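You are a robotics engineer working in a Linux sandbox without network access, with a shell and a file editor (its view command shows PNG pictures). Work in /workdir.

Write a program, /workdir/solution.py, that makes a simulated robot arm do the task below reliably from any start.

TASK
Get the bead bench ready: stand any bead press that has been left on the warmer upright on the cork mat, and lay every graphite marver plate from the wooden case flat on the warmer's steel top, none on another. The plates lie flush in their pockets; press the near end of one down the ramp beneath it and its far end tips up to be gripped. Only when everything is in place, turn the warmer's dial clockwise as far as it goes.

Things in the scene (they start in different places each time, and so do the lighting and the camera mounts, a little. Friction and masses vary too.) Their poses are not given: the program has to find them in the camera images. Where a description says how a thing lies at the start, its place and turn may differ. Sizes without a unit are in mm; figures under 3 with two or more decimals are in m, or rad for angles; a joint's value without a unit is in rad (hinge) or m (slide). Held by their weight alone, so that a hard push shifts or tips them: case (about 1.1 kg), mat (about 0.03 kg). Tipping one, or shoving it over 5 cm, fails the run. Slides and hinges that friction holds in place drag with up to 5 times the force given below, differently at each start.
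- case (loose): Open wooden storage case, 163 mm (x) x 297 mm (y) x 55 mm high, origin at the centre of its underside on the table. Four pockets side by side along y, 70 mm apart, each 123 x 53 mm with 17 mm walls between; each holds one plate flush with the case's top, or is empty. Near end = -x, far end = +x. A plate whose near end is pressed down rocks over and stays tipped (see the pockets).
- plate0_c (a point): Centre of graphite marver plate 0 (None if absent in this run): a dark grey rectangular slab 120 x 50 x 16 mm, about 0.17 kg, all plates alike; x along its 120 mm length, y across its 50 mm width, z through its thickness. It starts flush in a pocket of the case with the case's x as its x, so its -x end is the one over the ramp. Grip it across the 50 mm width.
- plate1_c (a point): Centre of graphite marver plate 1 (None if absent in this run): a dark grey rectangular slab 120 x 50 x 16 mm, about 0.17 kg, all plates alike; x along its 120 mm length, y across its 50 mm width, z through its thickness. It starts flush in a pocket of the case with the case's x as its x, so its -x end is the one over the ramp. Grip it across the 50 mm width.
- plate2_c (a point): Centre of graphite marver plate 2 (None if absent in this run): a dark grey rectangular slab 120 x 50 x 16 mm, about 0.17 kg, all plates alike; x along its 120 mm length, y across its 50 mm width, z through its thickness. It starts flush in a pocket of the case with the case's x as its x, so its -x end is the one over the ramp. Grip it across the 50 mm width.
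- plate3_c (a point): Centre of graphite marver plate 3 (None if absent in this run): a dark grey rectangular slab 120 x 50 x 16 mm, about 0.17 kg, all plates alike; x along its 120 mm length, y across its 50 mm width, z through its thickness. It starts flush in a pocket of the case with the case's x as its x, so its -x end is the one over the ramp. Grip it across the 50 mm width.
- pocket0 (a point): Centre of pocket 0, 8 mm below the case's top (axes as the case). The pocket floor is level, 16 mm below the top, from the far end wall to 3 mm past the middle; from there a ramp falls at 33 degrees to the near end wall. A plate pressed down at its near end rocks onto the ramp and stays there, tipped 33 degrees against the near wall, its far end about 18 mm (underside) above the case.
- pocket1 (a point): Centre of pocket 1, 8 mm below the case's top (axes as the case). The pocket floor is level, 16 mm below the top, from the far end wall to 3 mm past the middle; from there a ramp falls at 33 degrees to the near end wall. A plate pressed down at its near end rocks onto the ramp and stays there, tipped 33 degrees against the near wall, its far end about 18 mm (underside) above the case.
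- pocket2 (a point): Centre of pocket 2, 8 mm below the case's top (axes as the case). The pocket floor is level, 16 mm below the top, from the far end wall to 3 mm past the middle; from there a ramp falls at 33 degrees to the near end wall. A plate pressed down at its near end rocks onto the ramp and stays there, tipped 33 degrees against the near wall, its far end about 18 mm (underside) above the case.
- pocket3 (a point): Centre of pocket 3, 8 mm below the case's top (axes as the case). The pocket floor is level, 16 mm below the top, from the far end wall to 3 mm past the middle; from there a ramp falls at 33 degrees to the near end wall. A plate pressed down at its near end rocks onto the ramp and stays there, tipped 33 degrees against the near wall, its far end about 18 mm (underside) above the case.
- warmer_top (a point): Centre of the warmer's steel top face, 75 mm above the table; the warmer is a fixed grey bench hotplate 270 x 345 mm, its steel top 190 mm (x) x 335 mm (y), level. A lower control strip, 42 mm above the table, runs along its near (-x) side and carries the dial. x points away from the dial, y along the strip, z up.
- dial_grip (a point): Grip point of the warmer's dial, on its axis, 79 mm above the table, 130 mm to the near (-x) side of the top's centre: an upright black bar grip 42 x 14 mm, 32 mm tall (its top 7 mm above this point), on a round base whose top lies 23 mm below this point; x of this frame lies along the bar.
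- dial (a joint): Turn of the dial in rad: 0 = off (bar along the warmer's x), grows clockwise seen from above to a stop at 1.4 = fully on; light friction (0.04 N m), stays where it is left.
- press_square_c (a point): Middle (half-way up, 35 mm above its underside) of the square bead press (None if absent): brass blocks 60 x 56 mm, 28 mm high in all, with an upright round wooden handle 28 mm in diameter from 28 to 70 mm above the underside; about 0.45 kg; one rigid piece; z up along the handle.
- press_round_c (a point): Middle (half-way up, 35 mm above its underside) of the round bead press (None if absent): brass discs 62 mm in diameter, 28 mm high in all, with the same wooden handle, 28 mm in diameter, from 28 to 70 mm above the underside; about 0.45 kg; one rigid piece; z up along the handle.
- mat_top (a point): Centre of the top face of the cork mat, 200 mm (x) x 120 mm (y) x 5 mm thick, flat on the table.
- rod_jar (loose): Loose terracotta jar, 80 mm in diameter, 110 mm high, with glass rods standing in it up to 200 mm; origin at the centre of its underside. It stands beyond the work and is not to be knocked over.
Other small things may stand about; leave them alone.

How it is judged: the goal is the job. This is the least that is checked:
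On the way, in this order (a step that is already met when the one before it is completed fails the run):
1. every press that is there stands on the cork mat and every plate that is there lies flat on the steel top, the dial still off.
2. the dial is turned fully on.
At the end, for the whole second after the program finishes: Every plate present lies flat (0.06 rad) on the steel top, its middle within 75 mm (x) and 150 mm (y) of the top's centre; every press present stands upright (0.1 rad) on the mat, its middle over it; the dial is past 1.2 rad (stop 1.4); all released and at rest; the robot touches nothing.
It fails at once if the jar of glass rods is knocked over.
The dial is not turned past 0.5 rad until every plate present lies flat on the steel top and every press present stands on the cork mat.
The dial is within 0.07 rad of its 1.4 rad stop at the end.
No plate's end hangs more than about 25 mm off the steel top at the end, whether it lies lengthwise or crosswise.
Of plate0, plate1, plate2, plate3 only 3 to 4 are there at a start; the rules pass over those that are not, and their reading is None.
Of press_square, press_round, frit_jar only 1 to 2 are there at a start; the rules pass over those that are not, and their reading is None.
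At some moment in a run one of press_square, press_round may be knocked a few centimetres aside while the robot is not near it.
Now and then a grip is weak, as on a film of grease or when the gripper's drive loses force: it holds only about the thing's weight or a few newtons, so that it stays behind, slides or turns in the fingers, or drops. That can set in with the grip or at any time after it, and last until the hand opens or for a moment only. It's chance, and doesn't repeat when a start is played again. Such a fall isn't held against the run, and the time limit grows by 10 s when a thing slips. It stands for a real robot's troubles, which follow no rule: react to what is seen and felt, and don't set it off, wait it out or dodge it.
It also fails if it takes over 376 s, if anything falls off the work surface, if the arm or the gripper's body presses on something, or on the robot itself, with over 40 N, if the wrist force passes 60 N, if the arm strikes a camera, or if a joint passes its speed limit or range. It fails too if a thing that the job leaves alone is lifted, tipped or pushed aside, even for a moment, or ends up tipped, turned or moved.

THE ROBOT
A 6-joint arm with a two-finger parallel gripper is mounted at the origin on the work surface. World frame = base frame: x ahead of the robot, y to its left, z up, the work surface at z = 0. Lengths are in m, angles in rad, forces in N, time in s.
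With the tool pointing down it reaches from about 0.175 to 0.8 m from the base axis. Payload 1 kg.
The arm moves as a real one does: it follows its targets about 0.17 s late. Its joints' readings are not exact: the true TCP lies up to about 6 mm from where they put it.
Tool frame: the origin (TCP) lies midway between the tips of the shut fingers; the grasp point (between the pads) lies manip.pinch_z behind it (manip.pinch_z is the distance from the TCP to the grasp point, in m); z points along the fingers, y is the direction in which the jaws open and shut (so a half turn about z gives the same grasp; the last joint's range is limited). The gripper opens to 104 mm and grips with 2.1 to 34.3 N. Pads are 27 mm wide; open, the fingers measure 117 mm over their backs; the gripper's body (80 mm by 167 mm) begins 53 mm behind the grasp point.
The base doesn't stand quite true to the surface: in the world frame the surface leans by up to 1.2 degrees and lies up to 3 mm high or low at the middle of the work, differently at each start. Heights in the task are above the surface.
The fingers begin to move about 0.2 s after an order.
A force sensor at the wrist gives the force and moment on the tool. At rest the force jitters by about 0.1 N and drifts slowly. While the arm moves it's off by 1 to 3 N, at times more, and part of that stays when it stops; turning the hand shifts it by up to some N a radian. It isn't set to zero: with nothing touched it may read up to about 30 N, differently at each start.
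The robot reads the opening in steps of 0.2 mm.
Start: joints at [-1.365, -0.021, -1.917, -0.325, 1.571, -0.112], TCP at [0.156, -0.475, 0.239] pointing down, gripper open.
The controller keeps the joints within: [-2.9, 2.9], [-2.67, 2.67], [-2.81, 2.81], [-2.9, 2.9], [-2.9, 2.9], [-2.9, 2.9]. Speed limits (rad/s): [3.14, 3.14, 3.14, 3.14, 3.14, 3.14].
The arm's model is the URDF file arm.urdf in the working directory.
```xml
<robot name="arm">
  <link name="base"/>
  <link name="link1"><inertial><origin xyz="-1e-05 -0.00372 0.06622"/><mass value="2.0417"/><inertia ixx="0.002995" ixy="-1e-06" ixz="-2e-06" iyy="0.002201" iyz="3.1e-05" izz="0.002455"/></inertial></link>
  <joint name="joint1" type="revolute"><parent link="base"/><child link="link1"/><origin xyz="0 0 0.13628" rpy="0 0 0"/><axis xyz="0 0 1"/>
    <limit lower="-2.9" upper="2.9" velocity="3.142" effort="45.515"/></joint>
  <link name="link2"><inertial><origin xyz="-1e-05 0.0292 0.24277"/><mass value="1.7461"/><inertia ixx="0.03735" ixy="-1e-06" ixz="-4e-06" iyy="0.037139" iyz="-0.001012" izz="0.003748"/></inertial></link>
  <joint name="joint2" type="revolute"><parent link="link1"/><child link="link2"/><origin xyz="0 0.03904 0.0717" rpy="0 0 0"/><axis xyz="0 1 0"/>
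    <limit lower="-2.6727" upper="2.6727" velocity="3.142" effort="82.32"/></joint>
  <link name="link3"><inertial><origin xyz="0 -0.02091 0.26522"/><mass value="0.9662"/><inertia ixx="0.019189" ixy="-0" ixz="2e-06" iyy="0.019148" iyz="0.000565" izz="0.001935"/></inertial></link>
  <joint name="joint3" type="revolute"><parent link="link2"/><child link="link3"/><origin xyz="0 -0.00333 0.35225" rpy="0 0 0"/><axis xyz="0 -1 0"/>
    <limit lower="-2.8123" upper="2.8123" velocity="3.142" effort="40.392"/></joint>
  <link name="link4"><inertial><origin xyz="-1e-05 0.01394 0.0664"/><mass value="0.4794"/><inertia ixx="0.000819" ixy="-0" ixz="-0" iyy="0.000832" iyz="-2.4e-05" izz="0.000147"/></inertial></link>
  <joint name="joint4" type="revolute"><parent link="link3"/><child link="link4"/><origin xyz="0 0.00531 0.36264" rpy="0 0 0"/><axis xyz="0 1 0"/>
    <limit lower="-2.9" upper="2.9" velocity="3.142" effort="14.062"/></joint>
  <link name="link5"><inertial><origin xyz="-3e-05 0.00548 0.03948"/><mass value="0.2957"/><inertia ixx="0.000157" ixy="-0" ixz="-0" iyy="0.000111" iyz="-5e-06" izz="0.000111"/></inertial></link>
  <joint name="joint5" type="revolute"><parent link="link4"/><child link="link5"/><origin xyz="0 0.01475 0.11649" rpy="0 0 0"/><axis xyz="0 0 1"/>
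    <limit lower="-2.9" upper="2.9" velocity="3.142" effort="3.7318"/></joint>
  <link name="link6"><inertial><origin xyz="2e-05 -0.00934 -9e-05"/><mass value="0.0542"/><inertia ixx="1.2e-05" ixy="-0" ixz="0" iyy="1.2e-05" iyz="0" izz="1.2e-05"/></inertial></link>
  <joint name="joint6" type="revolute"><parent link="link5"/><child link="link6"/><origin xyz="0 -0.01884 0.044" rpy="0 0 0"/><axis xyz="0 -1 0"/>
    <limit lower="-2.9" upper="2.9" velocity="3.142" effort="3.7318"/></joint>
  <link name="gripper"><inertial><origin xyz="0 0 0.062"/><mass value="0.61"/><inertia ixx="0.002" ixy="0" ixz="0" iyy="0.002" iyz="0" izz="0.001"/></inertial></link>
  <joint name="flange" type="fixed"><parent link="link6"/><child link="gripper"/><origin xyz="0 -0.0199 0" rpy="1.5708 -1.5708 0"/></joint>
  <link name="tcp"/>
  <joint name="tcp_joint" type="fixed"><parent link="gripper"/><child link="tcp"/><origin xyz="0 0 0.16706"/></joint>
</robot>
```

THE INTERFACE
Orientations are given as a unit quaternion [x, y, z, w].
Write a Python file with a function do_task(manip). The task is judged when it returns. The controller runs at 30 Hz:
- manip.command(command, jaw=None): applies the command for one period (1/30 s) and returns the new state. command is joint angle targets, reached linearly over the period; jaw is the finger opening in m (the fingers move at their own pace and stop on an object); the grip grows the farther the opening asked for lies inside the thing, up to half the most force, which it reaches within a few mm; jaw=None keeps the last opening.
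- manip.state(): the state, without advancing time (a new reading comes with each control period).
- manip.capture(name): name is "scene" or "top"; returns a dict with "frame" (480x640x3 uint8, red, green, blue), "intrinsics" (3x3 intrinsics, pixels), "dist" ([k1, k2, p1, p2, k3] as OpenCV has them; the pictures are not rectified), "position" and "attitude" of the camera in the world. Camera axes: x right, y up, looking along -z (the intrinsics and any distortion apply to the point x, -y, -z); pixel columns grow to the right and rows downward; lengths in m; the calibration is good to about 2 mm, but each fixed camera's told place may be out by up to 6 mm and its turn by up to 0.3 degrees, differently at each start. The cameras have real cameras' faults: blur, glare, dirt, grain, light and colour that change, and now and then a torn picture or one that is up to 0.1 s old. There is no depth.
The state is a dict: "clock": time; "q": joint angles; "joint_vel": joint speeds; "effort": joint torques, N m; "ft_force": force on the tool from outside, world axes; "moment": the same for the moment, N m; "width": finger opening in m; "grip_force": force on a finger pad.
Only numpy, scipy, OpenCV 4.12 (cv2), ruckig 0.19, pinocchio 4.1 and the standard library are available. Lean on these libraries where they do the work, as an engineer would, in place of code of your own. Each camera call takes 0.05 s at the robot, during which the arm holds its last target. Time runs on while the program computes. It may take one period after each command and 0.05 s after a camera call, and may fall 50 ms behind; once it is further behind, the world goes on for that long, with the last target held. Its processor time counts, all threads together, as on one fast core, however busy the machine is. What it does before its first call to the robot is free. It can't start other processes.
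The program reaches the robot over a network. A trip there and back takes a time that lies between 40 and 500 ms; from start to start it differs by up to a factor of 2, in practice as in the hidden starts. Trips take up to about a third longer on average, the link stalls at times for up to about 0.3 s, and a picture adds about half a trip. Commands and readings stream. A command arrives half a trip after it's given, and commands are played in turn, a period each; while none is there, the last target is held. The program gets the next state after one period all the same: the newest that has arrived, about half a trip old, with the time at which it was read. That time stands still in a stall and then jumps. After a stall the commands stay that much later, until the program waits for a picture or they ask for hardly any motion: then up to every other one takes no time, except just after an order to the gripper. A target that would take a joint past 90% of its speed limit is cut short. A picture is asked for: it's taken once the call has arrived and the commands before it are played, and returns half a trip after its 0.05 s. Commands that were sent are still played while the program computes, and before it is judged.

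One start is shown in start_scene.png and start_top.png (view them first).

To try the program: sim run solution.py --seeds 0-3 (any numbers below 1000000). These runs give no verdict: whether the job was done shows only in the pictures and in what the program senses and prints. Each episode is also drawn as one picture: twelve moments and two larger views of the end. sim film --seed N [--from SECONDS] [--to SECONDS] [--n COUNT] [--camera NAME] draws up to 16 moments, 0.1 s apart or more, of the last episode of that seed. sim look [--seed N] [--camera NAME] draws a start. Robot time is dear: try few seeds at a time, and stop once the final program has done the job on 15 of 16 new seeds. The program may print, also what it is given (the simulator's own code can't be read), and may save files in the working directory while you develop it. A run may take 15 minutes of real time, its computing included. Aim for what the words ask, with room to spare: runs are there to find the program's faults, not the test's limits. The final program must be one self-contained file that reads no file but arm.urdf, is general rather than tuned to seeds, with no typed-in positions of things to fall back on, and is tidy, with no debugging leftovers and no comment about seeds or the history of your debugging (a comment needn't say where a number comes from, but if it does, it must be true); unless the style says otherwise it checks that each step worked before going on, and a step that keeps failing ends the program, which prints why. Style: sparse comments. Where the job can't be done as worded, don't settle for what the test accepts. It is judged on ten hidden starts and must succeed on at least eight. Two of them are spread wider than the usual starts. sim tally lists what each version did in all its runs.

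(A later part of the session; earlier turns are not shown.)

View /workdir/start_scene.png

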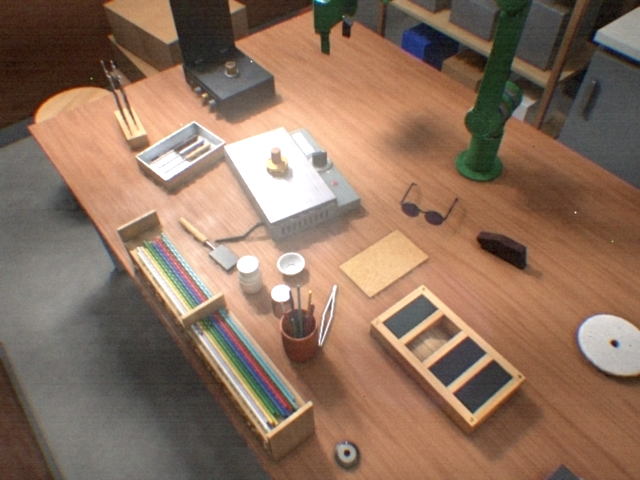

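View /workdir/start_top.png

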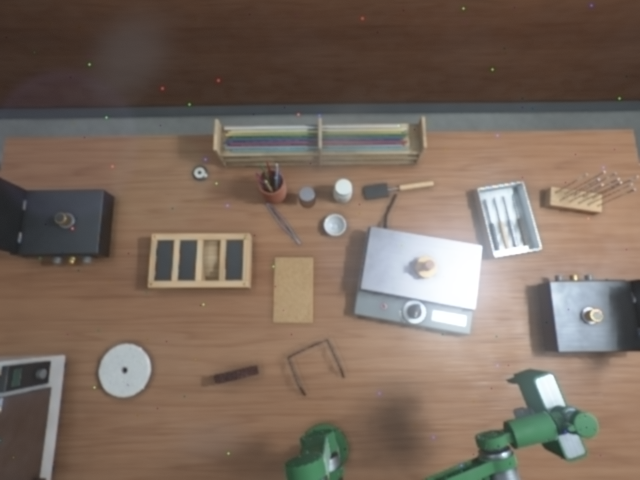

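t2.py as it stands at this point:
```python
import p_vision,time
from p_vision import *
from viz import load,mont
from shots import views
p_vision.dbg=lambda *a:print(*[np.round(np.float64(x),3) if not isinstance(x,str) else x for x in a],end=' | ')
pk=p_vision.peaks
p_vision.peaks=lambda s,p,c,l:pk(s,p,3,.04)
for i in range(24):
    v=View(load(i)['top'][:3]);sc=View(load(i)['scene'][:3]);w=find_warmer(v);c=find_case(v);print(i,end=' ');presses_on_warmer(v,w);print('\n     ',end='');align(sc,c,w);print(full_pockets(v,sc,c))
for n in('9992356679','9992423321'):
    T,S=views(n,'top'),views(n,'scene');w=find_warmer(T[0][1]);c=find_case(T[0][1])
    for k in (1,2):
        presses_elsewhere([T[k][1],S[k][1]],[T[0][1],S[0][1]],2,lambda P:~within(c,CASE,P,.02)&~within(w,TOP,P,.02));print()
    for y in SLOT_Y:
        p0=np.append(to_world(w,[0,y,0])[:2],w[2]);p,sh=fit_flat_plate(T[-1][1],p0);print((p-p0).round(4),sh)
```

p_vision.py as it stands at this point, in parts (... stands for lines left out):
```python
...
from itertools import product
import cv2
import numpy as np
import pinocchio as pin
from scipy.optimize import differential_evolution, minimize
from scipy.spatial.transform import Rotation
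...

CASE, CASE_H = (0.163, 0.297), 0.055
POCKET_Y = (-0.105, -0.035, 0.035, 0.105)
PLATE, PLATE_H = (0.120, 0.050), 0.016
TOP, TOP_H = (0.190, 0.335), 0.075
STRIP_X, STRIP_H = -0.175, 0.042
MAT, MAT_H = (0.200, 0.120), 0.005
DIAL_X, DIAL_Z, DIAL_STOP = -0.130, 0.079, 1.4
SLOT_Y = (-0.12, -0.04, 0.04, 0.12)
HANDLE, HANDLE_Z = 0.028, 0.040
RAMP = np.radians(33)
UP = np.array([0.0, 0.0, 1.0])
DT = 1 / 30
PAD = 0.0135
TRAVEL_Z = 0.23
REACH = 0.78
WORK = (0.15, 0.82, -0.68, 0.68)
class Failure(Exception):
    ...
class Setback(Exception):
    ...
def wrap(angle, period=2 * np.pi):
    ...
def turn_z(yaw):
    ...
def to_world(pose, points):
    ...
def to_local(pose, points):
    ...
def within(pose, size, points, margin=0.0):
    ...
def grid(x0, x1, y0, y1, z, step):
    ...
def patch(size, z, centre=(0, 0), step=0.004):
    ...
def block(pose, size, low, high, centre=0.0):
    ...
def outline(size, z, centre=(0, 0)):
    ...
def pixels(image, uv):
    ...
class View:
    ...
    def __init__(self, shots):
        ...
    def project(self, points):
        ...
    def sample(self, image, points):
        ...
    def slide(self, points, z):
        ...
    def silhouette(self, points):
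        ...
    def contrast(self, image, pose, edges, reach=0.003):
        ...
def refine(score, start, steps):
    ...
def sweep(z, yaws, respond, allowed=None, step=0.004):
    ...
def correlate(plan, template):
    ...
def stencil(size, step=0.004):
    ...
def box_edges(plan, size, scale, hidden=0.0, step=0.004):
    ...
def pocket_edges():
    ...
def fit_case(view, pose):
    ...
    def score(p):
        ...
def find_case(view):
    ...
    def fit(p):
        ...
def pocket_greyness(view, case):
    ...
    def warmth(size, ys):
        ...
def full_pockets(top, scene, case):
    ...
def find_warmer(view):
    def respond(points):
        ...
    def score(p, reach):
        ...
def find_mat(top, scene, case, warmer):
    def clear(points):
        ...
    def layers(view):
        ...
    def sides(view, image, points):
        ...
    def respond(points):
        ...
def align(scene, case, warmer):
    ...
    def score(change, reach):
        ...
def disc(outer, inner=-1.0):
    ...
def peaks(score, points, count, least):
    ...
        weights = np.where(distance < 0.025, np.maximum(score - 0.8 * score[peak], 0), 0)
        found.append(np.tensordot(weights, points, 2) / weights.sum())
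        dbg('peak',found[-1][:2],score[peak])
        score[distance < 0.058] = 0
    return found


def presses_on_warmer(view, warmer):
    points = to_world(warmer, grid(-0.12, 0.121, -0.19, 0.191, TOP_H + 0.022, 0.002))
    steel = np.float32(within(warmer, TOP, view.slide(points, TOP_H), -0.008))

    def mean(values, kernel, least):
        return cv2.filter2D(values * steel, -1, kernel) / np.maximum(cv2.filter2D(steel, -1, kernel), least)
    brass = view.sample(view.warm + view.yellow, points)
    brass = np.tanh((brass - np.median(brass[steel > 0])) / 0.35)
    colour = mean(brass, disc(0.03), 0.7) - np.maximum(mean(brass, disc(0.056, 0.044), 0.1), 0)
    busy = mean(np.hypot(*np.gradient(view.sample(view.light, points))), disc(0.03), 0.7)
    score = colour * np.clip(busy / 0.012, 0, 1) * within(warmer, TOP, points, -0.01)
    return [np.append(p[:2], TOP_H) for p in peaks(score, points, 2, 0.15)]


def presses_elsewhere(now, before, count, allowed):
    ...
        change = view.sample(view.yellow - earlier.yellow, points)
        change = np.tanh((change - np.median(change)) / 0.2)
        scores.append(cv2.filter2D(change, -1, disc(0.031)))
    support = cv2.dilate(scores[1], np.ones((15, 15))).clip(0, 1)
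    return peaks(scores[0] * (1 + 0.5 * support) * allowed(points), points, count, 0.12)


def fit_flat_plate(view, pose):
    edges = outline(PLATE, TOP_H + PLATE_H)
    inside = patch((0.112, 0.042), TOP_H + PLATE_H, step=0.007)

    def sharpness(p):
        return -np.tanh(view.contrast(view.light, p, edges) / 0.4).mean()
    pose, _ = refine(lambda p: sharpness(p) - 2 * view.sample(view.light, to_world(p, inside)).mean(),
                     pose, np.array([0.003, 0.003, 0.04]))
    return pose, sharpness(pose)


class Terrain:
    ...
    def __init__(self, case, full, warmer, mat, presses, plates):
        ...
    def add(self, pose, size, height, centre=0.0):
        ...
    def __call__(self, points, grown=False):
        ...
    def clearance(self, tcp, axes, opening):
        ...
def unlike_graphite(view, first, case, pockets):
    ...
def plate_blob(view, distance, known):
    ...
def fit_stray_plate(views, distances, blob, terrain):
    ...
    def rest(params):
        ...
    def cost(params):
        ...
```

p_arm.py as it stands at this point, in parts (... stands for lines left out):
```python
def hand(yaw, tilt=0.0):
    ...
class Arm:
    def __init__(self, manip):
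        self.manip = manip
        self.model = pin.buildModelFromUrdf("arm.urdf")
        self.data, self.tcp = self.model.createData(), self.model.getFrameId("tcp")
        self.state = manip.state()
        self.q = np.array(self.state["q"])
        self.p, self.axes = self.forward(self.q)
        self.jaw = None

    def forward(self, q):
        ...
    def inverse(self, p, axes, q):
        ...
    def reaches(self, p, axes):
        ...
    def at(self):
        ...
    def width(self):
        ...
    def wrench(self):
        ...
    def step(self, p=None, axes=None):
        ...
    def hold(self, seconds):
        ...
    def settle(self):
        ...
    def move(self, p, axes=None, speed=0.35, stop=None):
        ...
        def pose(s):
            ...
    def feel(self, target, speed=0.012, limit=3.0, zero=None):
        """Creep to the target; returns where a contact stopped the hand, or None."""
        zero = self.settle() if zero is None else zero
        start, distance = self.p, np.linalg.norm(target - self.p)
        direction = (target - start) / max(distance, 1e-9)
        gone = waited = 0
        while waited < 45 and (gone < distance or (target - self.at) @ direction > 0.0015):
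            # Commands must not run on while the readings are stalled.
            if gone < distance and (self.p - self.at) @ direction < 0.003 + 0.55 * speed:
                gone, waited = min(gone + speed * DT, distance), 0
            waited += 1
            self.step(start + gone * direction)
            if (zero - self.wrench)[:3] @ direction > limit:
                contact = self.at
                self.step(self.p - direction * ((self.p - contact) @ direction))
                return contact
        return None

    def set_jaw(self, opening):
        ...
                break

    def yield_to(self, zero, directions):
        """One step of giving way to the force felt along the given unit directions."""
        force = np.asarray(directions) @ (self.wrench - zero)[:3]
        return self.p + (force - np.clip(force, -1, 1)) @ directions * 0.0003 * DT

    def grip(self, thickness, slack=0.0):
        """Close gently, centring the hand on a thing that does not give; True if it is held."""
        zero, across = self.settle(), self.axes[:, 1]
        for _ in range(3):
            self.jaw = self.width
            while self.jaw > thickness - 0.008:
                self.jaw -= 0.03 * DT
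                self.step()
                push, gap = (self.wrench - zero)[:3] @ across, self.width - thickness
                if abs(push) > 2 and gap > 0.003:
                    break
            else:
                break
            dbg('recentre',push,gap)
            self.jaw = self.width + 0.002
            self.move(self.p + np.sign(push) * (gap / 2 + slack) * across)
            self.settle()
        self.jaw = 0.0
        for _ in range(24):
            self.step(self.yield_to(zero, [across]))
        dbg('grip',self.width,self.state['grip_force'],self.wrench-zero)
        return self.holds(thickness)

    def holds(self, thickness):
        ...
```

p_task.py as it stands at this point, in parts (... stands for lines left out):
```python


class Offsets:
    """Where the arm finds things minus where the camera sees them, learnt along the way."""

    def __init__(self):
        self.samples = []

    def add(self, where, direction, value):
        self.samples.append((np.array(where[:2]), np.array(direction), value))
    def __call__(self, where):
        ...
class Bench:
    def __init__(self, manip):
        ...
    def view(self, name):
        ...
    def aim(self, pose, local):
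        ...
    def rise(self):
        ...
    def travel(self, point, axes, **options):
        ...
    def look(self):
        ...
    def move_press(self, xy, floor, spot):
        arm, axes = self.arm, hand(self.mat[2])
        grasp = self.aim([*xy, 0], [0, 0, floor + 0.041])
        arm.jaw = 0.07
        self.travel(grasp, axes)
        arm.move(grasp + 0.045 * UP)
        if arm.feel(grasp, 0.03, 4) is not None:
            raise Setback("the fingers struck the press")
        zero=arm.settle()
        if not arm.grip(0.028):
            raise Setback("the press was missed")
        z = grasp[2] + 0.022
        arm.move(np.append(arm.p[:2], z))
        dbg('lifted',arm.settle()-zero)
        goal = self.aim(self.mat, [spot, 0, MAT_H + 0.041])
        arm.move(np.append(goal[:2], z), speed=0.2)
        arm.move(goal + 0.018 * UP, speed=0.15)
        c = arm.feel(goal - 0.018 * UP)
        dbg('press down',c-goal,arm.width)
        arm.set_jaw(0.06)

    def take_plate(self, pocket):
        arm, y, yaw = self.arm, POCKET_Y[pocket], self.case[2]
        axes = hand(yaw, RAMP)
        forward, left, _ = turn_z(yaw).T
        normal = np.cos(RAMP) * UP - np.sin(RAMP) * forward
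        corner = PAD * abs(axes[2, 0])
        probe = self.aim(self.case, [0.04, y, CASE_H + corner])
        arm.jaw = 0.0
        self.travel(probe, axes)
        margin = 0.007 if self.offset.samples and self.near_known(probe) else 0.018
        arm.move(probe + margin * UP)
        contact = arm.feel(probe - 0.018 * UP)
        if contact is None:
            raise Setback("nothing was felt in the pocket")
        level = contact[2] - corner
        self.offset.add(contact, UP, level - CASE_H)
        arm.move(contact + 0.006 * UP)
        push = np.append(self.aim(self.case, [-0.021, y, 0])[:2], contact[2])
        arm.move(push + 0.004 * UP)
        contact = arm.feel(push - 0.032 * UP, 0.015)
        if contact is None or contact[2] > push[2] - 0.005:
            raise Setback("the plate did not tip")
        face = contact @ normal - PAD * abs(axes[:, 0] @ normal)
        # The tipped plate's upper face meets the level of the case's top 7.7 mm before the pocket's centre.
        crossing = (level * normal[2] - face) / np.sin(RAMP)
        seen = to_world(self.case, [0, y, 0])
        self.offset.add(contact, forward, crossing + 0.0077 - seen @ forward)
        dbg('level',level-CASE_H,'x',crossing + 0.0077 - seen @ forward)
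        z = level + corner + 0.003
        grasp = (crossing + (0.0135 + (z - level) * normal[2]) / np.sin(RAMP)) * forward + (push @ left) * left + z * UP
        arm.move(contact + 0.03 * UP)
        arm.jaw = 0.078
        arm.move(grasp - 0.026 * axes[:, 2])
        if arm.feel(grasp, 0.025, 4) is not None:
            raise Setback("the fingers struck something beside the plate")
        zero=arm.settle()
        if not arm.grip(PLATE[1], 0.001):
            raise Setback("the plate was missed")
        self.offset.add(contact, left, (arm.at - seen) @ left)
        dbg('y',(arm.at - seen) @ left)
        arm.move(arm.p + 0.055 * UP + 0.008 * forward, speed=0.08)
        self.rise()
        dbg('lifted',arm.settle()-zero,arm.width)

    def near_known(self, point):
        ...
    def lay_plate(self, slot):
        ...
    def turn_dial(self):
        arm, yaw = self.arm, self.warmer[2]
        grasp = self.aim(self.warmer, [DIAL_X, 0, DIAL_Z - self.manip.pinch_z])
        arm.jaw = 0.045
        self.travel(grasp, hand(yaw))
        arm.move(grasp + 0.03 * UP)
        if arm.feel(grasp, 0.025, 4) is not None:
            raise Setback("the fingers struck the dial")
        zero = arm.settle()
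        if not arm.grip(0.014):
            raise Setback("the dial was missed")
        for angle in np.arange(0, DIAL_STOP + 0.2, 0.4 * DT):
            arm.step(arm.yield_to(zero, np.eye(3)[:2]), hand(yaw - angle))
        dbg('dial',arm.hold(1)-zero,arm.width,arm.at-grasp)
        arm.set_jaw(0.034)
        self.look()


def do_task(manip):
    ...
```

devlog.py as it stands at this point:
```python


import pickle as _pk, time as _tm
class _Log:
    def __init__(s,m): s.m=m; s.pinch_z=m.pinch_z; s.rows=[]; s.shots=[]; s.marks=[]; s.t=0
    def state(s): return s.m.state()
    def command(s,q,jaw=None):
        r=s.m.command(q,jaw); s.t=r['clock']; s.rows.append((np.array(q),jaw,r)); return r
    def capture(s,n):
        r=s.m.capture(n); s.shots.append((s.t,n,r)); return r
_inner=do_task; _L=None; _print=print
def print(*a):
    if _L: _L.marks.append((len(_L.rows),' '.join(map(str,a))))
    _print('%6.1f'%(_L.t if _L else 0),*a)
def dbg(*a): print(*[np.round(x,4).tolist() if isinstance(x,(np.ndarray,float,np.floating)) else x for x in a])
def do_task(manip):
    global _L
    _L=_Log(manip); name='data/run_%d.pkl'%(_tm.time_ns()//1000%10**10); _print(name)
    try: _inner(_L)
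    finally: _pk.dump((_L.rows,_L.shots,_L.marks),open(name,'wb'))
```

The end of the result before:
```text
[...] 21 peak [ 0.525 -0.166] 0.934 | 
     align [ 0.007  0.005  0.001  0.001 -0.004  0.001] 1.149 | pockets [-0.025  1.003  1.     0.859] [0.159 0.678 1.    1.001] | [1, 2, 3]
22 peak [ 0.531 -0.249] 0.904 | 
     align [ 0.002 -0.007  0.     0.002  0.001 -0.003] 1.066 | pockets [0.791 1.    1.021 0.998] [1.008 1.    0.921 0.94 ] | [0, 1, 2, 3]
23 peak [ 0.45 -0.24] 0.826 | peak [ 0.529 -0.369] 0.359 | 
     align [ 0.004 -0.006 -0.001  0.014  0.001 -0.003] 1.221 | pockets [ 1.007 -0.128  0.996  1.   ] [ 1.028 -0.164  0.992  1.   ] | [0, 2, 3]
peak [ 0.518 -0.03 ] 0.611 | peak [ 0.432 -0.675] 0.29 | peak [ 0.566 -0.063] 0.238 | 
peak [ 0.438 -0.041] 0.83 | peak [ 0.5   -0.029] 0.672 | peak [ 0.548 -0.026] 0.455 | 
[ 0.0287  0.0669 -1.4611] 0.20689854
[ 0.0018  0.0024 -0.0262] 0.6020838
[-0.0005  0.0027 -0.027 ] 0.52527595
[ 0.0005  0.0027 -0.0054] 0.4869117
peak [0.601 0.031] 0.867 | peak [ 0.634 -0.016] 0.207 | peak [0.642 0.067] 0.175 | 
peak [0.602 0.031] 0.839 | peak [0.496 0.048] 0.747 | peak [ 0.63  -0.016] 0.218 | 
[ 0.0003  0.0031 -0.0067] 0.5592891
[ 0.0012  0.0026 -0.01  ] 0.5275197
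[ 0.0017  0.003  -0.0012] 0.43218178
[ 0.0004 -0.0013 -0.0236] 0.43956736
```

```bash
cd /workdir; python - <<'E'
s=open('p_vision.py').read()
a=s.index("def presses_on_warmer"); b=s.index("def fit_flat_plate")
s=s[:a]+'''def roundness(plan, scale):
    """For each cell, how strongly the plan shows a press's outline around it."""
    gx, gy = np.gradient(plan)
    x, y, _ = np.moveaxis(stencil((0.067, 0.067), 0.002), -1, 0)
    ring, energy = disc(0.033, 0.026) / (x * x + y * y + 1e-9), gx * gx + gy * gy + scale ** 2
    return sum(cv2.filter2D(g / energy, -1, ring * k) for g, k in
               ((gx * gx - gy * gy, x * x - y * y), (4 * gx * gy, x * y)))


def presses_on_warmer(view, warmer):
    points = to_world(warmer, grid(-0.15, 0.151, -0.22, 0.221, TOP_H + 0.022, 0.002))
    steel = within(warmer, TOP, view.slide(points, TOP_H), -0.008)
    colour, hue, light = (view.sample(i, points) for i in (view.warm + view.yellow, view.yellow, view.light))
    brass = np.tanh(np.where(steel, (colour - np.median(colour[steel])) / 0.35,
                             (hue - np.median(hue[~steel])).clip(0) / 0.25))
    spot = cv2.filter2D(brass, -1, disc(0.03)) - cv2.filter2D(brass, -1, disc(0.056, 0.044)).clip(0)
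    busy = cv2.filter2D(np.hypot(*np.gradient(light)) * steel, -1, disc(0.03))
    score = spot * np.clip(busy / 0.012, 0, 1) * within(warmer, TOP, points)
    return [np.append(p[:2], TOP_H) for p in peaks(score, points, 2, 0.18)]


def presses_elsewhere(now, before, count, allowed):
    """Where brass has appeared since the earlier views, at the height of a base on the mat."""
    points = grid(0.27, WORK[1], *WORK[2:], MAT_H + 0.024, 0.002)
    brass = []
    for view, earlier in zip(now, before):
        change = view.sample(view.yellow - earlier.yellow, points)
        brass.append(cv2.filter2D(np.tanh((change - np.median(change)) / 0.2), -1, disc(0.031)).clip(0))
    rim = roundness(now[0].sample(now[0].light - before[0].light, points), 0.02).clip(0)
    score = brass[0] * (1 + 0.5 * cv2.dilate(brass[1], np.ones((15, 15)))) * (0.4 + 1.5 * rim)
    return peaks(score * allowed(points), points, count, 0.1)


'''+s[b:]
open('p_vision.py','w').write(s)
E
sed -i "s/;print('\\\\n     ',end='');align(sc,c,w);print(full_pockets(v,sc,c))/;print()/; /for y in SLOT_Y/,\$d" t2.py; python t2.py
```

```text
0 peak [0.476 0.219] 0.849 | 
1 peak [ 0.505 -0.258] 0.924 | 
2 peak [ 0.506 -0.219] 0.913 | peak [ 0.538 -0.322] 0.895 | 
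3 peak [0.487 0.32 ] 0.842 | 
4 peak [0.505 0.37 ] 0.823 | 
5 peak [0.538 0.346] 0.895 | peak [0.45  0.175] 0.883 | 
6 peak [0.509 0.268] 0.941 | peak [0.591 0.342] 0.922 | 
7 peak [0.556 0.278] 0.827 | 
8 peak [0.482 0.179] 0.873 | 
9 peak [ 0.501 -0.307] 0.864 | 
10 peak [ 0.488 -0.313] 0.881 | peak [ 0.581 -0.404] 0.054 | 
11 
12 peak [ 0.548 -0.279] 0.796 | 
13 peak [0.534 0.333] 0.834 | 
14 peak [0.473 0.284] 0.827 | 
15 peak [0.48  0.366] 0.835 | 
16 peak [ 0.489 -0.263] 0.888 | 
17 peak [0.565 0.246] 0.877 | 
18 
19 peak [0.535 0.248] 0.862 | 
20 peak [ 0.5   -0.406] 0.701 | peak [ 0.454 -0.325] 0.047 | 
21 peak [ 0.525 -0.166] 0.93 | 
22 peak [ 0.532 -0.249] 0.904 | 
23 peak [ 0.451 -0.24 ] 0.826 | peak [ 0.529 -0.369] 0.359 | 
peak [ 0.523 -0.037] 0.845 | peak [ 0.429 -0.676] 0.114 | peak [0.612 0.672] 0.094 | 
peak [ 0.523 -0.037] 0.853 | peak [ 0.439 -0.039] 0.826 | peak [0.624 0.674] 0.226 | 
peak [0.606 0.032] 0.815 | peak [ 0.614 -0.025] 0.074 | peak [0.552 0.01 ] 0.064 | 
peak [0.498 0.05 ] 0.846 | peak [0.606 0.033] 0.798 | peak [ 0.62  -0.025] 0.071 |
```

```bash
cd /workdir; python - <<'E'
s=open('p_arm.py').read()
a=s.index("    def move("); b=s.index("    def feel(")
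s=s[:a]+'''    def move(self, p, axes=None, speed=0.35, bow=0.0):
        """Go in a straight line, or one whose middle is displaced by bow."""
        start, first = self.p, self.axes
        swing = pin.log3((first if axes is None else axes) @ first.T)

        def pose(s):
            return start + s * (p - start) + 4 * s * (1 - s) * bow, pin.exp3(s * swing) @ first
        joints = [self.q]
        for s in np.linspace(0, 1, 11)[1:]:
            joints.append(self.inverse(*pose(s), joints[-1]))
        travel, distance = 10 * np.abs(np.diff(joints, axis=0)).max(), np.linalg.norm(p - start)
        seconds = max(1.5 * distance / speed, np.sqrt(5 * distance), travel / 1.1, np.sqrt(travel), 0.15)
        for t in np.linspace(0, 1, int(seconds / DT) + 2)[1:]:
            self.step(*pose(t * t * (3 - 2 * t)))

'''+s[b:]
s=s.replace('''        gone = waited = 0
''','''        gone = waited = before = 0
''').replace('''            if (zero - self.wrench)[:3] @ direction > limit:
                contact = self.at
                self.step(self.p - direction * ((self.p - contact) @ direction))
                return contact
''','''            force = (zero - self.wrench)[:3] @ direction
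            if (force + before) / 2 > limit:
                contact = self.at
                self.step(self.p - direction * ((self.p - contact) @ direction))
                return contact
            before = force
''').replace("limit=3.0","limit=2.5")
s=s.replace("def grip(self, thickness, slack=0.0):","def grip(self, thickness):").replace("(gap / 2 + slack)","gap / 2")
s=s.replace("        zero, across = self.settle(), self.axes[:, 1]","        zero, across = self.settle(), self.axes[:, 1]\n        self.unloaded = zero").replace("        self.jaw = None\n","        self.jaw = None\n        self.unloaded = self.wrench\n")
s+='''
    def lay_down(self, goal, reach, zero):
        """Swing a drooping plate flat about its low end, which is at reach from the goal."""
        length = np.linalg.norm(reach)
        steep = np.arcsin(min(1, (self.at[2] - goal[2] + 0.004) / length))
        lift = self.at[2] - goal[2] - length * np.sin(steep)

        def arc(angle):
            return goal + reach * (1 - np.cos(angle)) + (length * np.sin(angle) + lift) * UP
        self.move(self.p + 0.012 * UP)
        self.move(arc(steep) + 0.012 * UP, speed=0.1)
        self.move(arc(steep), speed=0.03)
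        angle = steep
        for _ in range(360):
            force = (self.wrench - zero)[2]
            lift += 0.0008 * DT * max(force - 6, 0)
            angle -= 0.3 * DT * (force < 12)
            if angle < 0.1 or force > 25:
                break
            self.step(arc(angle))
'''
open('p_arm.py','w').write(s)
E
cat > p_task.py <<'E'


class Offsets:
    """Where the arm finds things minus where the camera sees them, learnt along the way."""

    def __init__(self):
        self.samples = []

    def add(self, where, direction, value):
        if abs(value) < 0.022:
            self.samples.append((np.array(where[:2]), np.array(direction), value))

    def __call__(self, where):
        normal, right = np.eye(3) * 0.2, np.zeros(3)
        for place, direction, value in self.samples:
            weight = 1 / (np.sum((place - where[:2]) ** 2) + 0.04 ** 2)
            normal += weight * np.outer(direction, direction)
            right += weight * value * direction
        return np.linalg.solve(normal, right)

    def margin(self, where):
        """How far above a surface to slow down."""
        felt = any(d[2] and np.linalg.norm(p - where[:2]) < 0.12 for p, d, _ in self.samples)
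        return 0.008 if felt else 0.02


class Bench:
    def __init__(self, manip):
        self.manip, self.arm, self.offset = manip, Arm(manip), Offsets()
        self.home = self.arm.p, self.arm.axes
        self.first = self.top, self.scene = self.views()
        self.case, self.warmer = find_case(self.top), find_warmer(self.top)
        self.mat = find_mat(self.top, self.scene, self.case, self.warmer)
        self.full = full_pockets(self.top, self.scene, self.case)
        self.presses = presses_on_warmer(self.top, self.warmer)
        self.first_case, self.first_full, self.press_count = self.case, list(self.full), len(self.presses)
        self.bare = None
        self.laid, self.laying, self.stood = [], None, []
        self.dial, self.dial_on = 0.0, False
        dbg(self.case,self.warmer,self.mat,self.full)

    def views(self):
        return [View([self.manip.capture(name) for _ in range(3)]) for name in ("top", "scene")]

    def aim(self, point):
        return point + self.offset(point)

    def terrain(self, without=None):
        presses = [p for p in self.presses if p is not without]
        return Terrain(self.case, self.full, self.warmer, self.mat, presses, self.laid)

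    def rise(self):
        if self.arm.p[2] < TRAVEL_Z - 0.01:
            self.arm.move(np.append(self.arm.p[:2], TRAVEL_Z))

    def travel(self, point, axes):
        """Cross the bench up high, keeping away from the tall things behind it."""
        self.rise()
        middle, span = (self.arm.p[0] + point[0]) / 2, abs(self.arm.p[1] - point[1])
        bow = np.clip(self.warmer[0] - 0.02 - middle, -span / 4, 0)
        self.arm.move(np.append(point[:2], TRAVEL_Z), axes, bow=np.array([bow, 0, 0]))

    def let_go(self):
        arm = self.arm
        if arm.state["grip_force"] > 0.5 and arm.width > 0.005:
            arm.set_jaw(min(arm.width + 0.012, 0.1))
        arm.move(arm.p + 0.03 * UP, speed=0.12)

    def look(self):
        y = np.clip(self.arm.p[1], -0.2, 0.2)
        self.travel([0.23 - 0.3 * abs(y), y], hand(0))
        self.arm.settle()
        self.top, self.scene = self.views()
        if self.full:
            self.case = fit_case(self.top, self.case)
        self.track_presses()
        self.track_plates()

    def track_presses(self):
        def allowed(points):
            beside = ~within(self.case, CASE, self.top.slide(points, CASE_H), 0.015)
            return (beside & ~within(self.warmer, TOP, self.top.slide(points, TOP_H), 0.012)
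                    & (np.linalg.norm(points[..., :2] - (self.mat[:2] + self.warmer[:2]) / 2, axis=-1) < 0.4))
        found = [] if self.bare else presses_on_warmer(self.top, self.warmer)
        self.press_count = max(self.press_count, len(found))
        for point in presses_elsewhere([self.top, self.scene], self.first, self.press_count - len(found), allowed):
            floor = MAT_H * within(self.mat, MAT, point)
            found.append(np.append(point[:2], floor))
        self.presses = found
        dbg('presses',*[to_local(self.mat,p) for p in found])

    def track_plates(self):
        """Keep only those plates on record that are still seen where they were laid."""
        if self.laying:
            pose, tcp, grip = self.laying
            seen, sharpness = fit_flat_plate(self.top, pose)
            error = tcp - to_world(seen, grip)
            dbg('seen',error[:2],seen-pose,sharpness)
            if sharpness > 0.4 and np.linalg.norm(error[:2]) < 0.018:
                for direction in np.eye(3)[:2]:
                    self.offset.add(tcp, direction, error @ direction)
                pose = seen
            self.laid.append(pose)
            self.laying = None
        self.laid = [pose for pose in self.laid if self.plate_is_at(pose)]

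    def plate_is_at(self, pose):
        zones = to_world(pose, [patch((0.03, 0.03), TOP_H + PLATE_H, (x, 0)) for x in (-0.035, 0, 0.035)])
        darkening = [np.median(bare.sample(bare.light, zones) - now.sample(now.light, zones), axis=1).min()
                     - np.median(bare.light - now.light) for now, bare in zip((self.top, self.scene), self.bare)]
        seen, sharpness = fit_flat_plate(self.top, pose)
        moved = np.any(np.abs(seen - pose) > [0.018, 0.012, 0.12])
        if max(darkening)<.4 or moved: dbg('plate?',np.array(darkening),seen-pose,sharpness)
        return max(darkening) > 0.15 and not (moved and sharpness > 0.35)

    def well_stood(self, press):
        return (within(self.mat, MAT, press, -0.024)
                and any(np.linalg.norm(press[:2] - spot[:2]) < 0.07 for spot in self.stood))

    def mat_spot(self, terrain, last):
        """A free place on the mat; the first of two presses leaves room for the other."""
        base = stencil((0.094, 0.094))
        base = base[np.linalg.norm(base, axis=-1) < 0.046]
        wish = [-0.015 if last else 0.04, 0, MAT_H]
        spots = patch((0.128, 0.048), MAT_H)
        for spot in spots[np.argsort(np.linalg.norm((spots - wish) * [1, 3, 0], axis=1))]:
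            if terrain(to_world(self.mat, spot + base), True).max() < 2 * MAT_H:
                return to_world(self.mat, spot)
        raise Setback("there is no room on the mat")

    def move_press(self, press):
        arm, terrain = self.arm, self.terrain(without=press)
        spot = self.mat_spot(terrain, last=sum(not self.well_stood(p) for p in self.presses) == 1)
        self.stood = [s for s in self.stood if np.linalg.norm(s[:2] - press[:2]) > 0.05]
        options = [hand(self.mat[2] + turn) for turn in (0, 0.5, -0.5, 1, -1, 1.5)]
        axes = max(options, key=lambda a: min(0.008, *terrain.clearance(press + HANDLE_Z * UP, a, 0.07)))
        grasp = self.aim(press + HANDLE_Z * UP)
        arm.jaw = 0.07
        self.travel(grasp, axes)
        arm.move(grasp + 0.046 * UP)
        contact = arm.feel(grasp, 0.03, 4)
        if contact is not None:
            if contact[2] > grasp[2] + 0.008:
                raise Setback("the fingers struck the press")
            arm.move(contact + 0.004 * UP)
        if not arm.grip(HANDLE):
            raise Setback("the press was missed")
        grasp = arm.p
        arm.move(grasp + 0.01 * UP)
        weight = (arm.unloaded - arm.settle())[2]
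        dbg('weight',weight)
        if weight < 2.5:
            arm.feel(grasp, limit=5)
            raise Setback("the press did not come up with the hand")
        way = np.linspace(press, spot, 40)[:, None] + patch((0.08, 0.08), 0, step=0.01)
        z = grasp[2] - press[2] + max(terrain(way).max(), press[2]) + 0.03
        goal = self.aim(spot) + (grasp - self.aim(press))[2] * UP
        arm.move(np.append(arm.p[:2], z))
        arm.move(np.append(goal[:2], z), hand(self.mat[2]), speed=0.25)
        arm.settle()
        if not arm.holds(HANDLE):
            raise Setback("the press was dropped")
        arm.move(goal + 0.04 * UP, speed=0.2)
        zero = arm.settle()
        contact = arm.feel(goal + 0.014 * UP, 0.03, 4, zero)
        if contact is None:
            contact = arm.feel(goal - 0.02 * UP, 0.015, 4, zero)
        dbg('press down',contact is not None and contact-goal,arm.width)
        if contact is None or not arm.holds(HANDLE):
            raise Setback("the press slipped on the way down")
        arm.set_jaw(0.052)
        arm.move(arm.p + 0.045 * UP, speed=0.12)
        self.stood.append(spot)

    def take_plate(self, pocket, feel_level=True):
        """Tip the plate and lift it out; returns the TCP and the hand's tilt in the plate's frame."""
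        arm, yaw = self.arm, self.case[2]
        forward, left, _ = turn_z(yaw).T
        normal = np.cos(RAMP) * UP - np.sin(RAMP) * forward
        seen = to_world(self.case, [0, POCKET_Y[pocket], CASE_H])
        tilt = next((t for t in (RAMP, 0.45, 0.3) if arm.reaches(seen - 0.03 * forward, hand(yaw, t))), 0.15)
        axes, corner = hand(yaw, tilt), PAD * np.sin(tilt)
        arm.jaw = 0.0
        if feel_level:
            probe = self.aim(seen + 0.04 * forward + corner * UP)
            self.travel(probe, axes)
            arm.move(probe + self.offset.margin(probe) * UP)
            contact = arm.feel(probe - 0.02 * UP)
            if contact is None:
                raise Setback("nothing was felt in the pocket")
            level = contact[2] - corner
            self.offset.add(contact, UP, level - CASE_H)
            arm.move(contact + 0.006 * UP)
        else:
            level = self.aim(seen)[2]
            self.travel(seen - 0.021 * forward, axes)
        push = np.append(self.aim(seen - 0.021 * forward)[:2], level + corner)
        arm.move(push + 0.005 * UP)
        if pocket in self.full:
            self.full.remove(pocket)
        contact = arm.feel(push - 0.034 * UP, 0.015)
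        if contact is None:
            raise Setback("nothing was felt in the pocket")
        if contact[2] > push[2] - 0.004:
            self.shift_from_rim(seen, push, forward, left)
            raise Setback("the plate did not tip")
        # A tipped plate's upper face meets the level of the case's top 7.7 mm before the pocket's centre.
        face = contact @ normal - PAD * abs(axes[:, 0] @ normal)
        crossing = (level * normal[2] - face) / np.sin(RAMP)
        self.offset.add(contact, forward, crossing + 0.0077 - seen @ forward)
        dbg('level',level-CASE_H,'x',crossing + 0.0077 - seen @ forward,'tilt',tilt)
        rise, depth = corner + 0.003, 0.0135
        along = (depth + rise * normal[2]) / np.sin(RAMP)
        grasp = (crossing + along) * forward + (push @ left) * left + (level + rise) * UP
        arm.move(contact + 0.03 * UP)
        arm.jaw = 0.078
        arm.move(grasp - 0.026 * axes[:, 2])
        contact = arm.feel(grasp, 0.025, 4)
        if contact is not None:
            if contact[2] > grasp[2] + 0.005:
                raise Setback("the fingers struck the plate")
            arm.move(contact + 0.002 * UP)
        if not arm.grip(PLATE[1]):
            raise Setback("the plate was missed")
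        self.offset.add(seen, left, (arm.at - seen) @ left)
        arm.move(arm.p + 0.02 * UP + 0.004 * forward, speed=0.06)
        dbg('lift',arm.settle()-arm.unloaded)
        arm.move(arm.p + 0.04 * UP + 0.004 * forward, speed=0.1)
        return np.array([along * np.cos(RAMP) + rise * np.sin(RAMP) + 0.003, 0, PLATE_H - depth]), tilt - RAMP

    def shift_from_rim(self, seen, push, forward, left):
        """The fingers landed on the pocket's rim or too near the middle: try beside that spot next."""
        for direction, step in zip((forward, left), np.random.default_rng(len(self.offset.samples)).normal(0, 0.008, 2)):
            self.offset.add(seen, direction, self.offset(seen) @ direction + step)

    def free_slot(self):
        """Slots fill from the end away from the case, so that no plate is carried over another."""
        terrain, side = self.terrain(), np.sign(to_local(self.warmer, [*self.case[:2], 0])[1])
        for y in side * np.array([*SLOT_Y, *np.arange(-0.135, 0.136, 0.005)]):
            if terrain(to_world(self.warmer, patch((0.13, 0.08), 0, (0, y)))).max() < TOP_H + 0.002:
                return np.append(to_world(self.warmer, [0, y, 0])[:2], self.warmer[2])
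        raise Setback("there is no room on the warmer")

    def lay_plate(self, grip, tilt):
        arm, slot = self.arm, self.free_slot()
        goal = self.aim(to_world(slot, grip + TOP_H * UP))
        self.rise()
        if arm.holds(PLATE[1]):
            self.travel(goal, hand(slot[2], np.clip(tilt, -0.5, 0.5)))
        zero = arm.settle()
        if not arm.holds(PLATE[1]):
            raise Setback("the plate was dropped")
        margin = self.offset.margin(goal)
        contact = arm.feel(goal + margin * UP, 0.045, 3, zero)
        drooping = contact is not None and contact[2] > goal[2] + margin + 0.008 and abs(grip[0]) > 0.01
        if drooping:
            dbg('drooping',contact-goal)
            arm.lay_down(goal, -np.sign(grip[0]) * (0.06 + abs(grip[0])) * turn_z(slot[2])[:, 0], zero)
        contact = arm.feel(np.append(arm.p[:2], goal[2] - 0.02), 0.013, 6, zero)
        dbg('down',contact is not None and contact-goal,arm.width)
        if contact is None or not arm.holds(PLATE[1]):
            raise Setback("the plate slipped on the way down")
        self.let_go()
        if not drooping and abs(contact[2] - goal[2]) < margin:
            self.offset.add(contact, UP, contact[2] - TOP_H - grip[2])
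            self.laying = slot, contact, grip

    def find_stray(self):
        self.travel(*self.home)
        self.arm.settle()
        top, scene = views = self.views()
        align(self.first[1], self.first_case, self.warmer) if not hasattr(self,'al') else 0
        self.al=1
        scene.position, scene.axes = self.first[1].position, self.first[1].axes
        distances = [unlike_graphite(*pair, self.first_case, self.first_full) for pair in zip(views, self.first)]
        steel = top.silhouette(block(self.warmer, TOP, TOP_H, TOP_H))
        wood = top.silhouette(block(self.first_case, CASE, CASE_H, CASE_H))
        unchanged = np.abs(unlike_graphite(self.first[0], self.first[0], self.first_case, self.first_full)
                           - distances[0]) < 0.15
        known = unchanged * (1 - steel) * (1 - wood)
        for pose in self.laid:
            known += top.silhouette(block(pose, np.add(PLATE, 0.008), TOP_H, TOP_H + PLATE_H))
        for k in self.full:
            known += top.silhouette(to_world(self.case, patch((0.126, 0.056), CASE_H, (0, POCKET_Y[k]))))
        terrain = self.terrain()
        centre, axes = fit_stray_plate(views, distances, plate_blob(top, distances[0], known), terrain)
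        # Of the box's equivalent frames, take the one whose z is up and whose x leads away from the robot.
        axes = axes * [np.sign(axes[:2, 0] @ centre[:2]), 1, np.sign(axes[2, 2])]
        axes[:, 1] = np.cross(axes[:, 2], axes[:, 0])
        dbg('stray',centre,axes[:,0],axes[:,1],'case',to_local(self.case,centre),'warmer',to_local(self.warmer,centre))
        return centre, axes, terrain

    def recover_plate(self):
        centre, axes, terrain = self.find_stray()
        yaw = wrap(np.arctan2(-axes[0, 1], axes[1, 1]), np.pi)
        pose, level = np.append(centre[:2], yaw), abs(axes[2, 1]) < 0.2
        x, y, z = to_local(self.case, centre)
        pocket = int(np.argmin(np.abs(np.subtract(POCKET_Y, y))))
        if (level and abs(x) < 0.015 and abs(y - POCKET_Y[pocket]) < 0.008 and z < CASE_H
                and abs(wrap(yaw - self.case[2])) < 0.15 and -0.2 < axes[2, 0] < 0.7):
            return self.lay_plate(*self.take_plate(pocket, feel_level=False))
        if axes[2, 2] > 0.99 and abs(centre[2] - TOP_H - PLATE_H / 2) < 0.004 and self.may_stay(pose):
            return self.laid.append(pose)
        plan = self.plan_grasp(centre, axes, terrain) if abs(axes[2, 1]) < 0.6 else None
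        if plan is None:
            return self.drag_plate(centre, axes, terrain)
        arm, (tcp, tool, opening, grip, tilt) = self.arm, plan
        tcp, arm.jaw = self.aim(tcp), opening
        start = tcp - 0.035 * tool[:, 2]
        self.travel(start, tool)
        arm.move(start, speed=0.2)
        contact = arm.feel(tcp + 0.004 * tool[:, 2], 0.018, 3)
        dbg('stray contact',contact is not None and contact-tcp)
        if contact is not None:
            if (tcp - contact) @ tool[:, 2] > 0.009:
                raise Setback("the fingers struck something above the fallen plate")
            arm.move(contact - 0.001 * tool[:, 2])
        if not arm.grip(PLATE[1]):
            raise Setback("the fallen plate was missed")
        arm.move(arm.p + 0.05 * UP, speed=0.06)
        self.lay_plate(grip, tilt)

    def may_stay(self, pose):
        """Whether a flat plate on the warmer is well on it and leaves the other slots free."""
        x, y, _ = to_local(self.warmer, [*pose[:2], 0])
        in_slot = np.abs(np.subtract(SLOT_Y, y)).min() < 0.008 and abs(wrap(pose[2] - self.warmer[2])) < 0.08
        last = len(self.laid) + 1 == len(self.first_full)
        rim = to_world(pose, patch(np.add(PLATE, 0.012), 0))
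        apart = not any(within(other, PLATE, rim).any() for other in self.laid)
        return (in_slot or last) and apart and within(self.warmer, TOP, rim).all()

    def plan_grasp(self, centre, axes, terrain):
        yaw = np.arctan2(-axes[0, 1], axes[1, 1])
        if np.cos(yaw - np.arctan2(centre[1], centre[0])) < 0:
            yaw, axes = wrap(yaw + np.pi), axes * [-1, -1, 1]
        pitch, roll = np.arctan2(axes[2, 0], axes[:, 0] @ turn_z(yaw)[:, 0]), np.arcsin(axes[2, 1])
        if abs(pitch) > np.pi / 2:
            pitch, axes = wrap(pitch, np.pi), axes * [-1, 1, -1]
        plans = []
        for along, share, lean, sink, opening in product(
                (0, 0.015, -0.015, 0.03, -0.03, 0.044, -0.044), (1, 0.5, 0), (0, 0.15, -0.15),
                (0.005, 0.001), (0.078, 0.066)):
            tilt = share * np.clip(pitch, -0.6, 0.6)
            tool = Rotation.from_rotvec((roll + lean) * turn_z(yaw)[:, 0]).as_matrix() @ hand(yaw, tilt)
            tcp = centre + along * axes[:, 0] + sink * tool[:, 2]
            fingers, body = terrain.clearance(tcp, tool, opening)
            if fingers > -0.001 and body > 0:
                merit = (min(fingers, 0.002) + 0.5 * min(body, 0.012) + 0.6 * sink + 0.2 * opening
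                         - 0.06 * abs(along) - 0.02 * abs(lean) - 0.01 * abs(tilt - pitch))
                grip = (tcp - centre) @ axes * [1, 0, 1] + PLATE_H / 2 * UP
                plans.append((merit, (tcp, tool, opening, grip, tilt - pitch)))
        plans.sort(key=lambda plan: -plan[0])
        best = next((plan for _, plan in plans[:60] if self.arm.reaches(*plan[:2])), None)
        dbg('plan',len(plans),best and (best[2],best[3].round(3),round(best[4],2)),pitch,roll)
        return best

    def drag_plate(self, centre, axes, terrain):
        """Draw a plate that cannot be gripped towards open ground with the shut fingers."""
        arm, near = self.arm, patch((0.16, 0.16), 0, step=0.01)
        weights = np.exp(-np.sum(near ** 2, axis=1) / 0.06 ** 2)
        ways = [0.045 * turn_z(a)[:, 0] for a in np.arange(0, 2 * np.pi, np.pi / 8)]
        way = min(ways, key=lambda w: terrain(centre + w + near) @ weights)
        crest = centre + UP * np.min(np.array([*PLATE, PLATE_H]) / 2 / (np.abs(axes[2]) + 1e-6))
        tool = max((hand(a) for a in (0, 0.5, -0.5, 1, -1, 1.5)),
                   key=lambda a: min(0.01, *terrain.clearance(crest, a, 0)))
        crest, arm.jaw = self.aim(crest), 0.0
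        self.travel(crest, tool)
        arm.move(crest + 0.04 * UP, speed=0.2)
        zero = arm.settle()
        dbg('drag',way)
        if arm.feel(crest - 0.03 * UP, 0.015, 4, zero) is None:
            raise Setback("the fallen plate was not felt")
        floor = arm.p[2] - 0.01
        for _ in range(75):
            force = (arm.wrench - zero)[:3]
            if np.linalg.norm(force) > 20:
                break
            p = arm.p + way / 75 + 0.0006 * DT * (force[2] - 5) * UP
            arm.step(np.append(p[:2], max(p[2], floor)))
        arm.move(arm.p + 0.03 * UP, speed=0.1)

    def turn_dial(self):
        arm, yaw = self.arm, self.warmer[2]
        grasp = self.aim(to_world(self.warmer, [DIAL_X, 0, DIAL_Z - self.manip.pinch_z]))
        arm.jaw = 0.04
        self.travel(grasp, hand(yaw - self.dial))
        arm.move(grasp + 0.03 * UP)
        if arm.feel(grasp, 0.02, 4) is not None:
            raise Setback("the fingers struck the dial")
        if not arm.grip(DIAL_BAR):
            raise Setback("the dial was missed")
        for angle in np.arange(self.dial, DIAL_STOP + 0.4, 0.35 * DT):
            arm.step(arm.yield_to(arm.unloaded, np.eye(3)), hand(yaw - angle))
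            if (arm.wrench - arm.unloaded)[5] > 0.45 or arm.width > DIAL_BAR + 0.005:
                break
        arm.hold(0.4)
        torque = (arm.hold(0.2) - arm.unloaded)[5]
        # The bar lags behind the hand by as much as it has prised the fingers apart.
        turned = arm.forward(arm.state["q"])[1][:, 0]
        lag = max(arm.width - DIAL_BAR, 0) / (2 * PAD)
        self.dial = np.clip(wrap(yaw - np.arctan2(turned[1], turned[0])) - lag, 0, DIAL_STOP)
        dbg('dial',torque,wrap(yaw - np.arctan2(turned[1], turned[0])) - lag,arm.width,arm.wrench-arm.unloaded)
        if torque < 0.35 or self.dial < DIAL_STOP - 0.12:
            raise Setback("the dial did not reach its stop")
        arm.set_jaw(0.032)
        arm.move(arm.p + 0.03 * UP, speed=0.12)
        self.dial_on = True

    def next_step(self):
        """The next thing to do, by name, or None when the bench is ready."""
        astray = [p for p in self.presses if not self.well_stood(p)]
        if astray:
            press = min(astray, key=lambda p: np.linalg.norm(p[:2] - self.mat[:2]))
            return "moving a press", lambda: self.move_press(press)
        if len(self.presses) < self.press_count:
            return "finding a press", self.miss_press
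        self.bare = self.bare or (self.top, self.scene)
        if len(self.full) + len(self.laid) < len(self.first_full):
            return "recovering a plate", self.recover_plate
        if self.full:
            side = to_local(self.case, [*self.warmer[:2], 0])[1]
            pocket = max(self.full, key=lambda k: side * POCKET_Y[k])
            return "moving a plate", lambda: self.lay_plate(*self.take_plate(pocket))
        return None if self.dial_on else ("turning the dial", self.turn_dial)

    def miss_press(self):
        raise Setback("a press is nowhere to be seen")

    def progress(self):
        return sum(map(self.well_stood, self.presses)) + len(self.laid) + self.dial_on


def do_task(manip):
    try:
        bench = Bench(manip)
        best = tries = 0
        while step := bench.next_step():
            name, action = step
            reason = "it had no lasting effect"
            try:
                action()
            except Setback as setback:
                reason = str(setback)
                print(f"{name}: {reason}")
                bench.let_go()
            bench.look()
            best, tries = (bench.progress(), 0) if bench.progress() > best else (best, tries + 1)
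            if tries >= 6:
                raise Failure(f"{name} keeps failing: {reason}")
        print("The bench is ready.")
    except (Failure, Setback) as failure:
        print(f"Stopped: {failure}")
E
sed -i 's/^DIAL_X, DIAL_Z, DIAL_STOP = -0.130, 0.079, 1.4/DIAL_X, DIAL_Z, DIAL_BAR, DIAL_STOP = -0.130, 0.079, 0.014, 1.4/' p_vision.py
python - <<'E'
s=open('/workdir/devlog.py').read()
s=s.replace("s.t=0\n","s.t=0; s.n=0; s.t0=None; s.last=None; s.w=0\n",1)
s=s.replace("""        r=s.m.command(q,jaw); s.t""","""        if s.last is not None:
            if jaw==0 and s.t0 is None and s.last['width']>.012 and s.last['grip_force']>10: s.t0=s.t; s.n+=1; s.w=s.last['width']
            if jaw!=0: s.t0=None
            f=FAULTS.get(s.n)
            if f and s.t0 is not None and f[0]<=s.t-s.t0<f[0]+f[1] and s.last['width']>s.w-.004: jaw=s.w+f[2]
        r=s.m.command(q,jaw); s.last=r; s.t""")
open('/workdir/devlog.py','w').write(s)
E
cat > mk.sh <<'E'
# usage: mk.sh [faults] [out]   faults: {grip number: (start s, duration s, jaw offset)}
o=${2:-dev.py}; cat p_vision.py p_arm.py p_task.py devlog.py > $o; echo "FAULTS=${1:-dict()}" >> $o
E
sh mk.sh '{1:(0,9,-.0001),3:(3.6,.5,.004),5:(2.6,.35,0.0)}'; sim run dev.py --seeds 0
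```

```text
seed 0: ran (186.72 s, 4.0 s of it while the program computed)
  peaks (forces smoothed over 0.04 s; joint_speed as a share of its limit): {'wrist_N': 24.41, 'joint_speed': 0.51}
  printed:
    data/run_740121100.pkl
       0.0 pockets [1.0606000423431396, 1.0, 0.7706000208854675, 0.9793999791145325] [1.0, 1.00600004196167, 0.9889000058174133, 0.9807999730110168]
       0.0 peak [0.505, -0.2575] 0.9241999983787537
       0.0 [0.4114, 0.2456, 0.0633] [0.5162, -0.2815, -0.014] [0.482, -0.032, 0.0] [0, 1, 2, 3]
      10.7 grip 0.0277 10.7776 [-0.0436, -0.1039, 0.7904, 0.0085, 0.0238, 0.0051]
      11.5 weight 5.9513
      17.4 press down [0.0009, -0.0001, 0.0018] 0.0277
      21.1 peak [0.4672, -0.0302] 0.6773999929428101
      21.1 presses [-0.0148, 0.0018, 0.005]
      30.9 level 0.0062 x 0.0004 tilt 0.576
      36.1 grip 0.0501 17.0552 [0.1779, 0.068, -0.4209, 0.0202, -0.0214, 0.01]
      37.2 lift [0.1509, 0.0948, -1.7695, 0.0039, 0.086, -0.0021]
      47.2 down [0.0007, -0.0017, -0.0033] 0.0501
      51.5 peak [0.5016, -0.0766] 0.6909999847412109
      51.5 presses [0.0196, -0.0446, 0.005]
      51.5 seen [0.0051, -0.0049] [-0.004, 0.0035, -0.0026] 0.6355000138282776
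      59.0 recentre -2.8449 0.028
      61.9 grip 0.0276 17.1454 [1.0506, -0.446, -0.9041, -0.0455, -0.1767, -0.0204]
      62.7 weight 5.4342
      67.6 press down [0.0012, -0.0001, 0.0304] 0.0005
      67.6 moving a press: the press slipped on the way down
      70.5 peak [0.4534, -0.0356] 0.7214000225067139
      70.5 presses [-0.0286, -0.0036, 0.005]
      79.2 level 0.0073 x -0.0006 tilt 0.576
      84.5 grip 0.0499 17.0974 [-0.1384, -0.4431, 0.3814, -0.0532, 0.005, -0.0054]
      85.5 lift [-0.2093, -0.1265, -2.0295, -0.0113, 0.1177, -0.0001]
      94.7 down [0.0007, -0.0016, 0.0004] 0.0499
      98.7 peak [0.4535, -0.0361] 0.7199000120162964
      98.7 presses [-0.0285, -0.0041, 0.005]
      98.7 seen [0.005, -0.0041] [0.0005, -0.002, -0.0062] 0.5303999781608582
     108.1 level 0.0083 x -0.0014 tilt 0.576
     113.2 grip 0.0499 17.0835 [0.744, 0.3406, 0.0742, 0.0828, -0.0868, 0.0504]
     114.2 lift [-0.0379, -0.2508, -1.7309, -0.0165, 0.1126, -0.003]
     121.0 drooping [0.0007, -0.0004, 0.0637]
     125.2 down [0.0004, -0.0004, 0.0019] 0.0499
     129.1 peak [0.4536, -0.0359] 0.7087000012397766
     129.1 presses [-0.0284, -0.0039, 0.005]
     132.4 align [0.0064, 0.0027, 0.0027, -0.0057, 0.001, -0.0116] 1.0341
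     132.4   de [0.5101, -0.2424, -0.0197, 0.0002, 0.0002] -1.119
     132.4   de [0.5098, -0.2426, -0.0225, -0.0006, -0.0005] -1.118
     132.4   de [0.51, -0.2424, -0.0182, 0.0008, 0.001] -1.1182
     132.4 stray [0.5101, -0.2424, 0.083] [0.9998, -0.0197, -0.0002] [0.0197, 0.9998, 0.0002] case [0.0597, -0.4934, 0.083] warmer [-0.0067, 0.039, 0.083]
     136.3 peak [0.4533, -0.0358] 0.7233999967575073
     136.3 presses [-0.0287, -0.0038, 0.005]
     146.1 level 0.0095 x -0.0021 tilt 0.576
     151.1 grip 0.0501 17.0352 [0.5408, 0.4631, -0.2346, 0.079, -0.075, 0.0476]
     152.1 lift [0.0232, -0.0253, -2.0791, -0.0086, 0.1231, 0.0011]
     161.7 down [0.0015, -0.0005, 0.0005] 0.0501
     165.6 peak [0.4536, -0.0361] 0.7211999893188477
     165.6 presses [-0.0284, -0.0041, 0.005]
     165.6 seen [0.0034, -0.0015] [0.0015, -0.0007, -0.0294] 0.5370000004768372
     173.0 recentre -2.2563 0.0032
     174.5 grip 0.014 17.088 [3.1384, -2.6764, -5.0718, -0.5142, -0.5447, -0.007]
     179.4 dial 0.8408 1.4103 0.0165 [-0.9079, -3.0376, -0.9888, -0.3865, 0.4015, 0.8299]
     183.7 peak [0.4535, -0.036] 0.7013000249862671
     183.7 presses [-0.0285, -0.004, 0.005]
     183.7 The bench is ready.
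seed 0 drawn, picture: /workdir/pics/film_29_0.png
1 run
```

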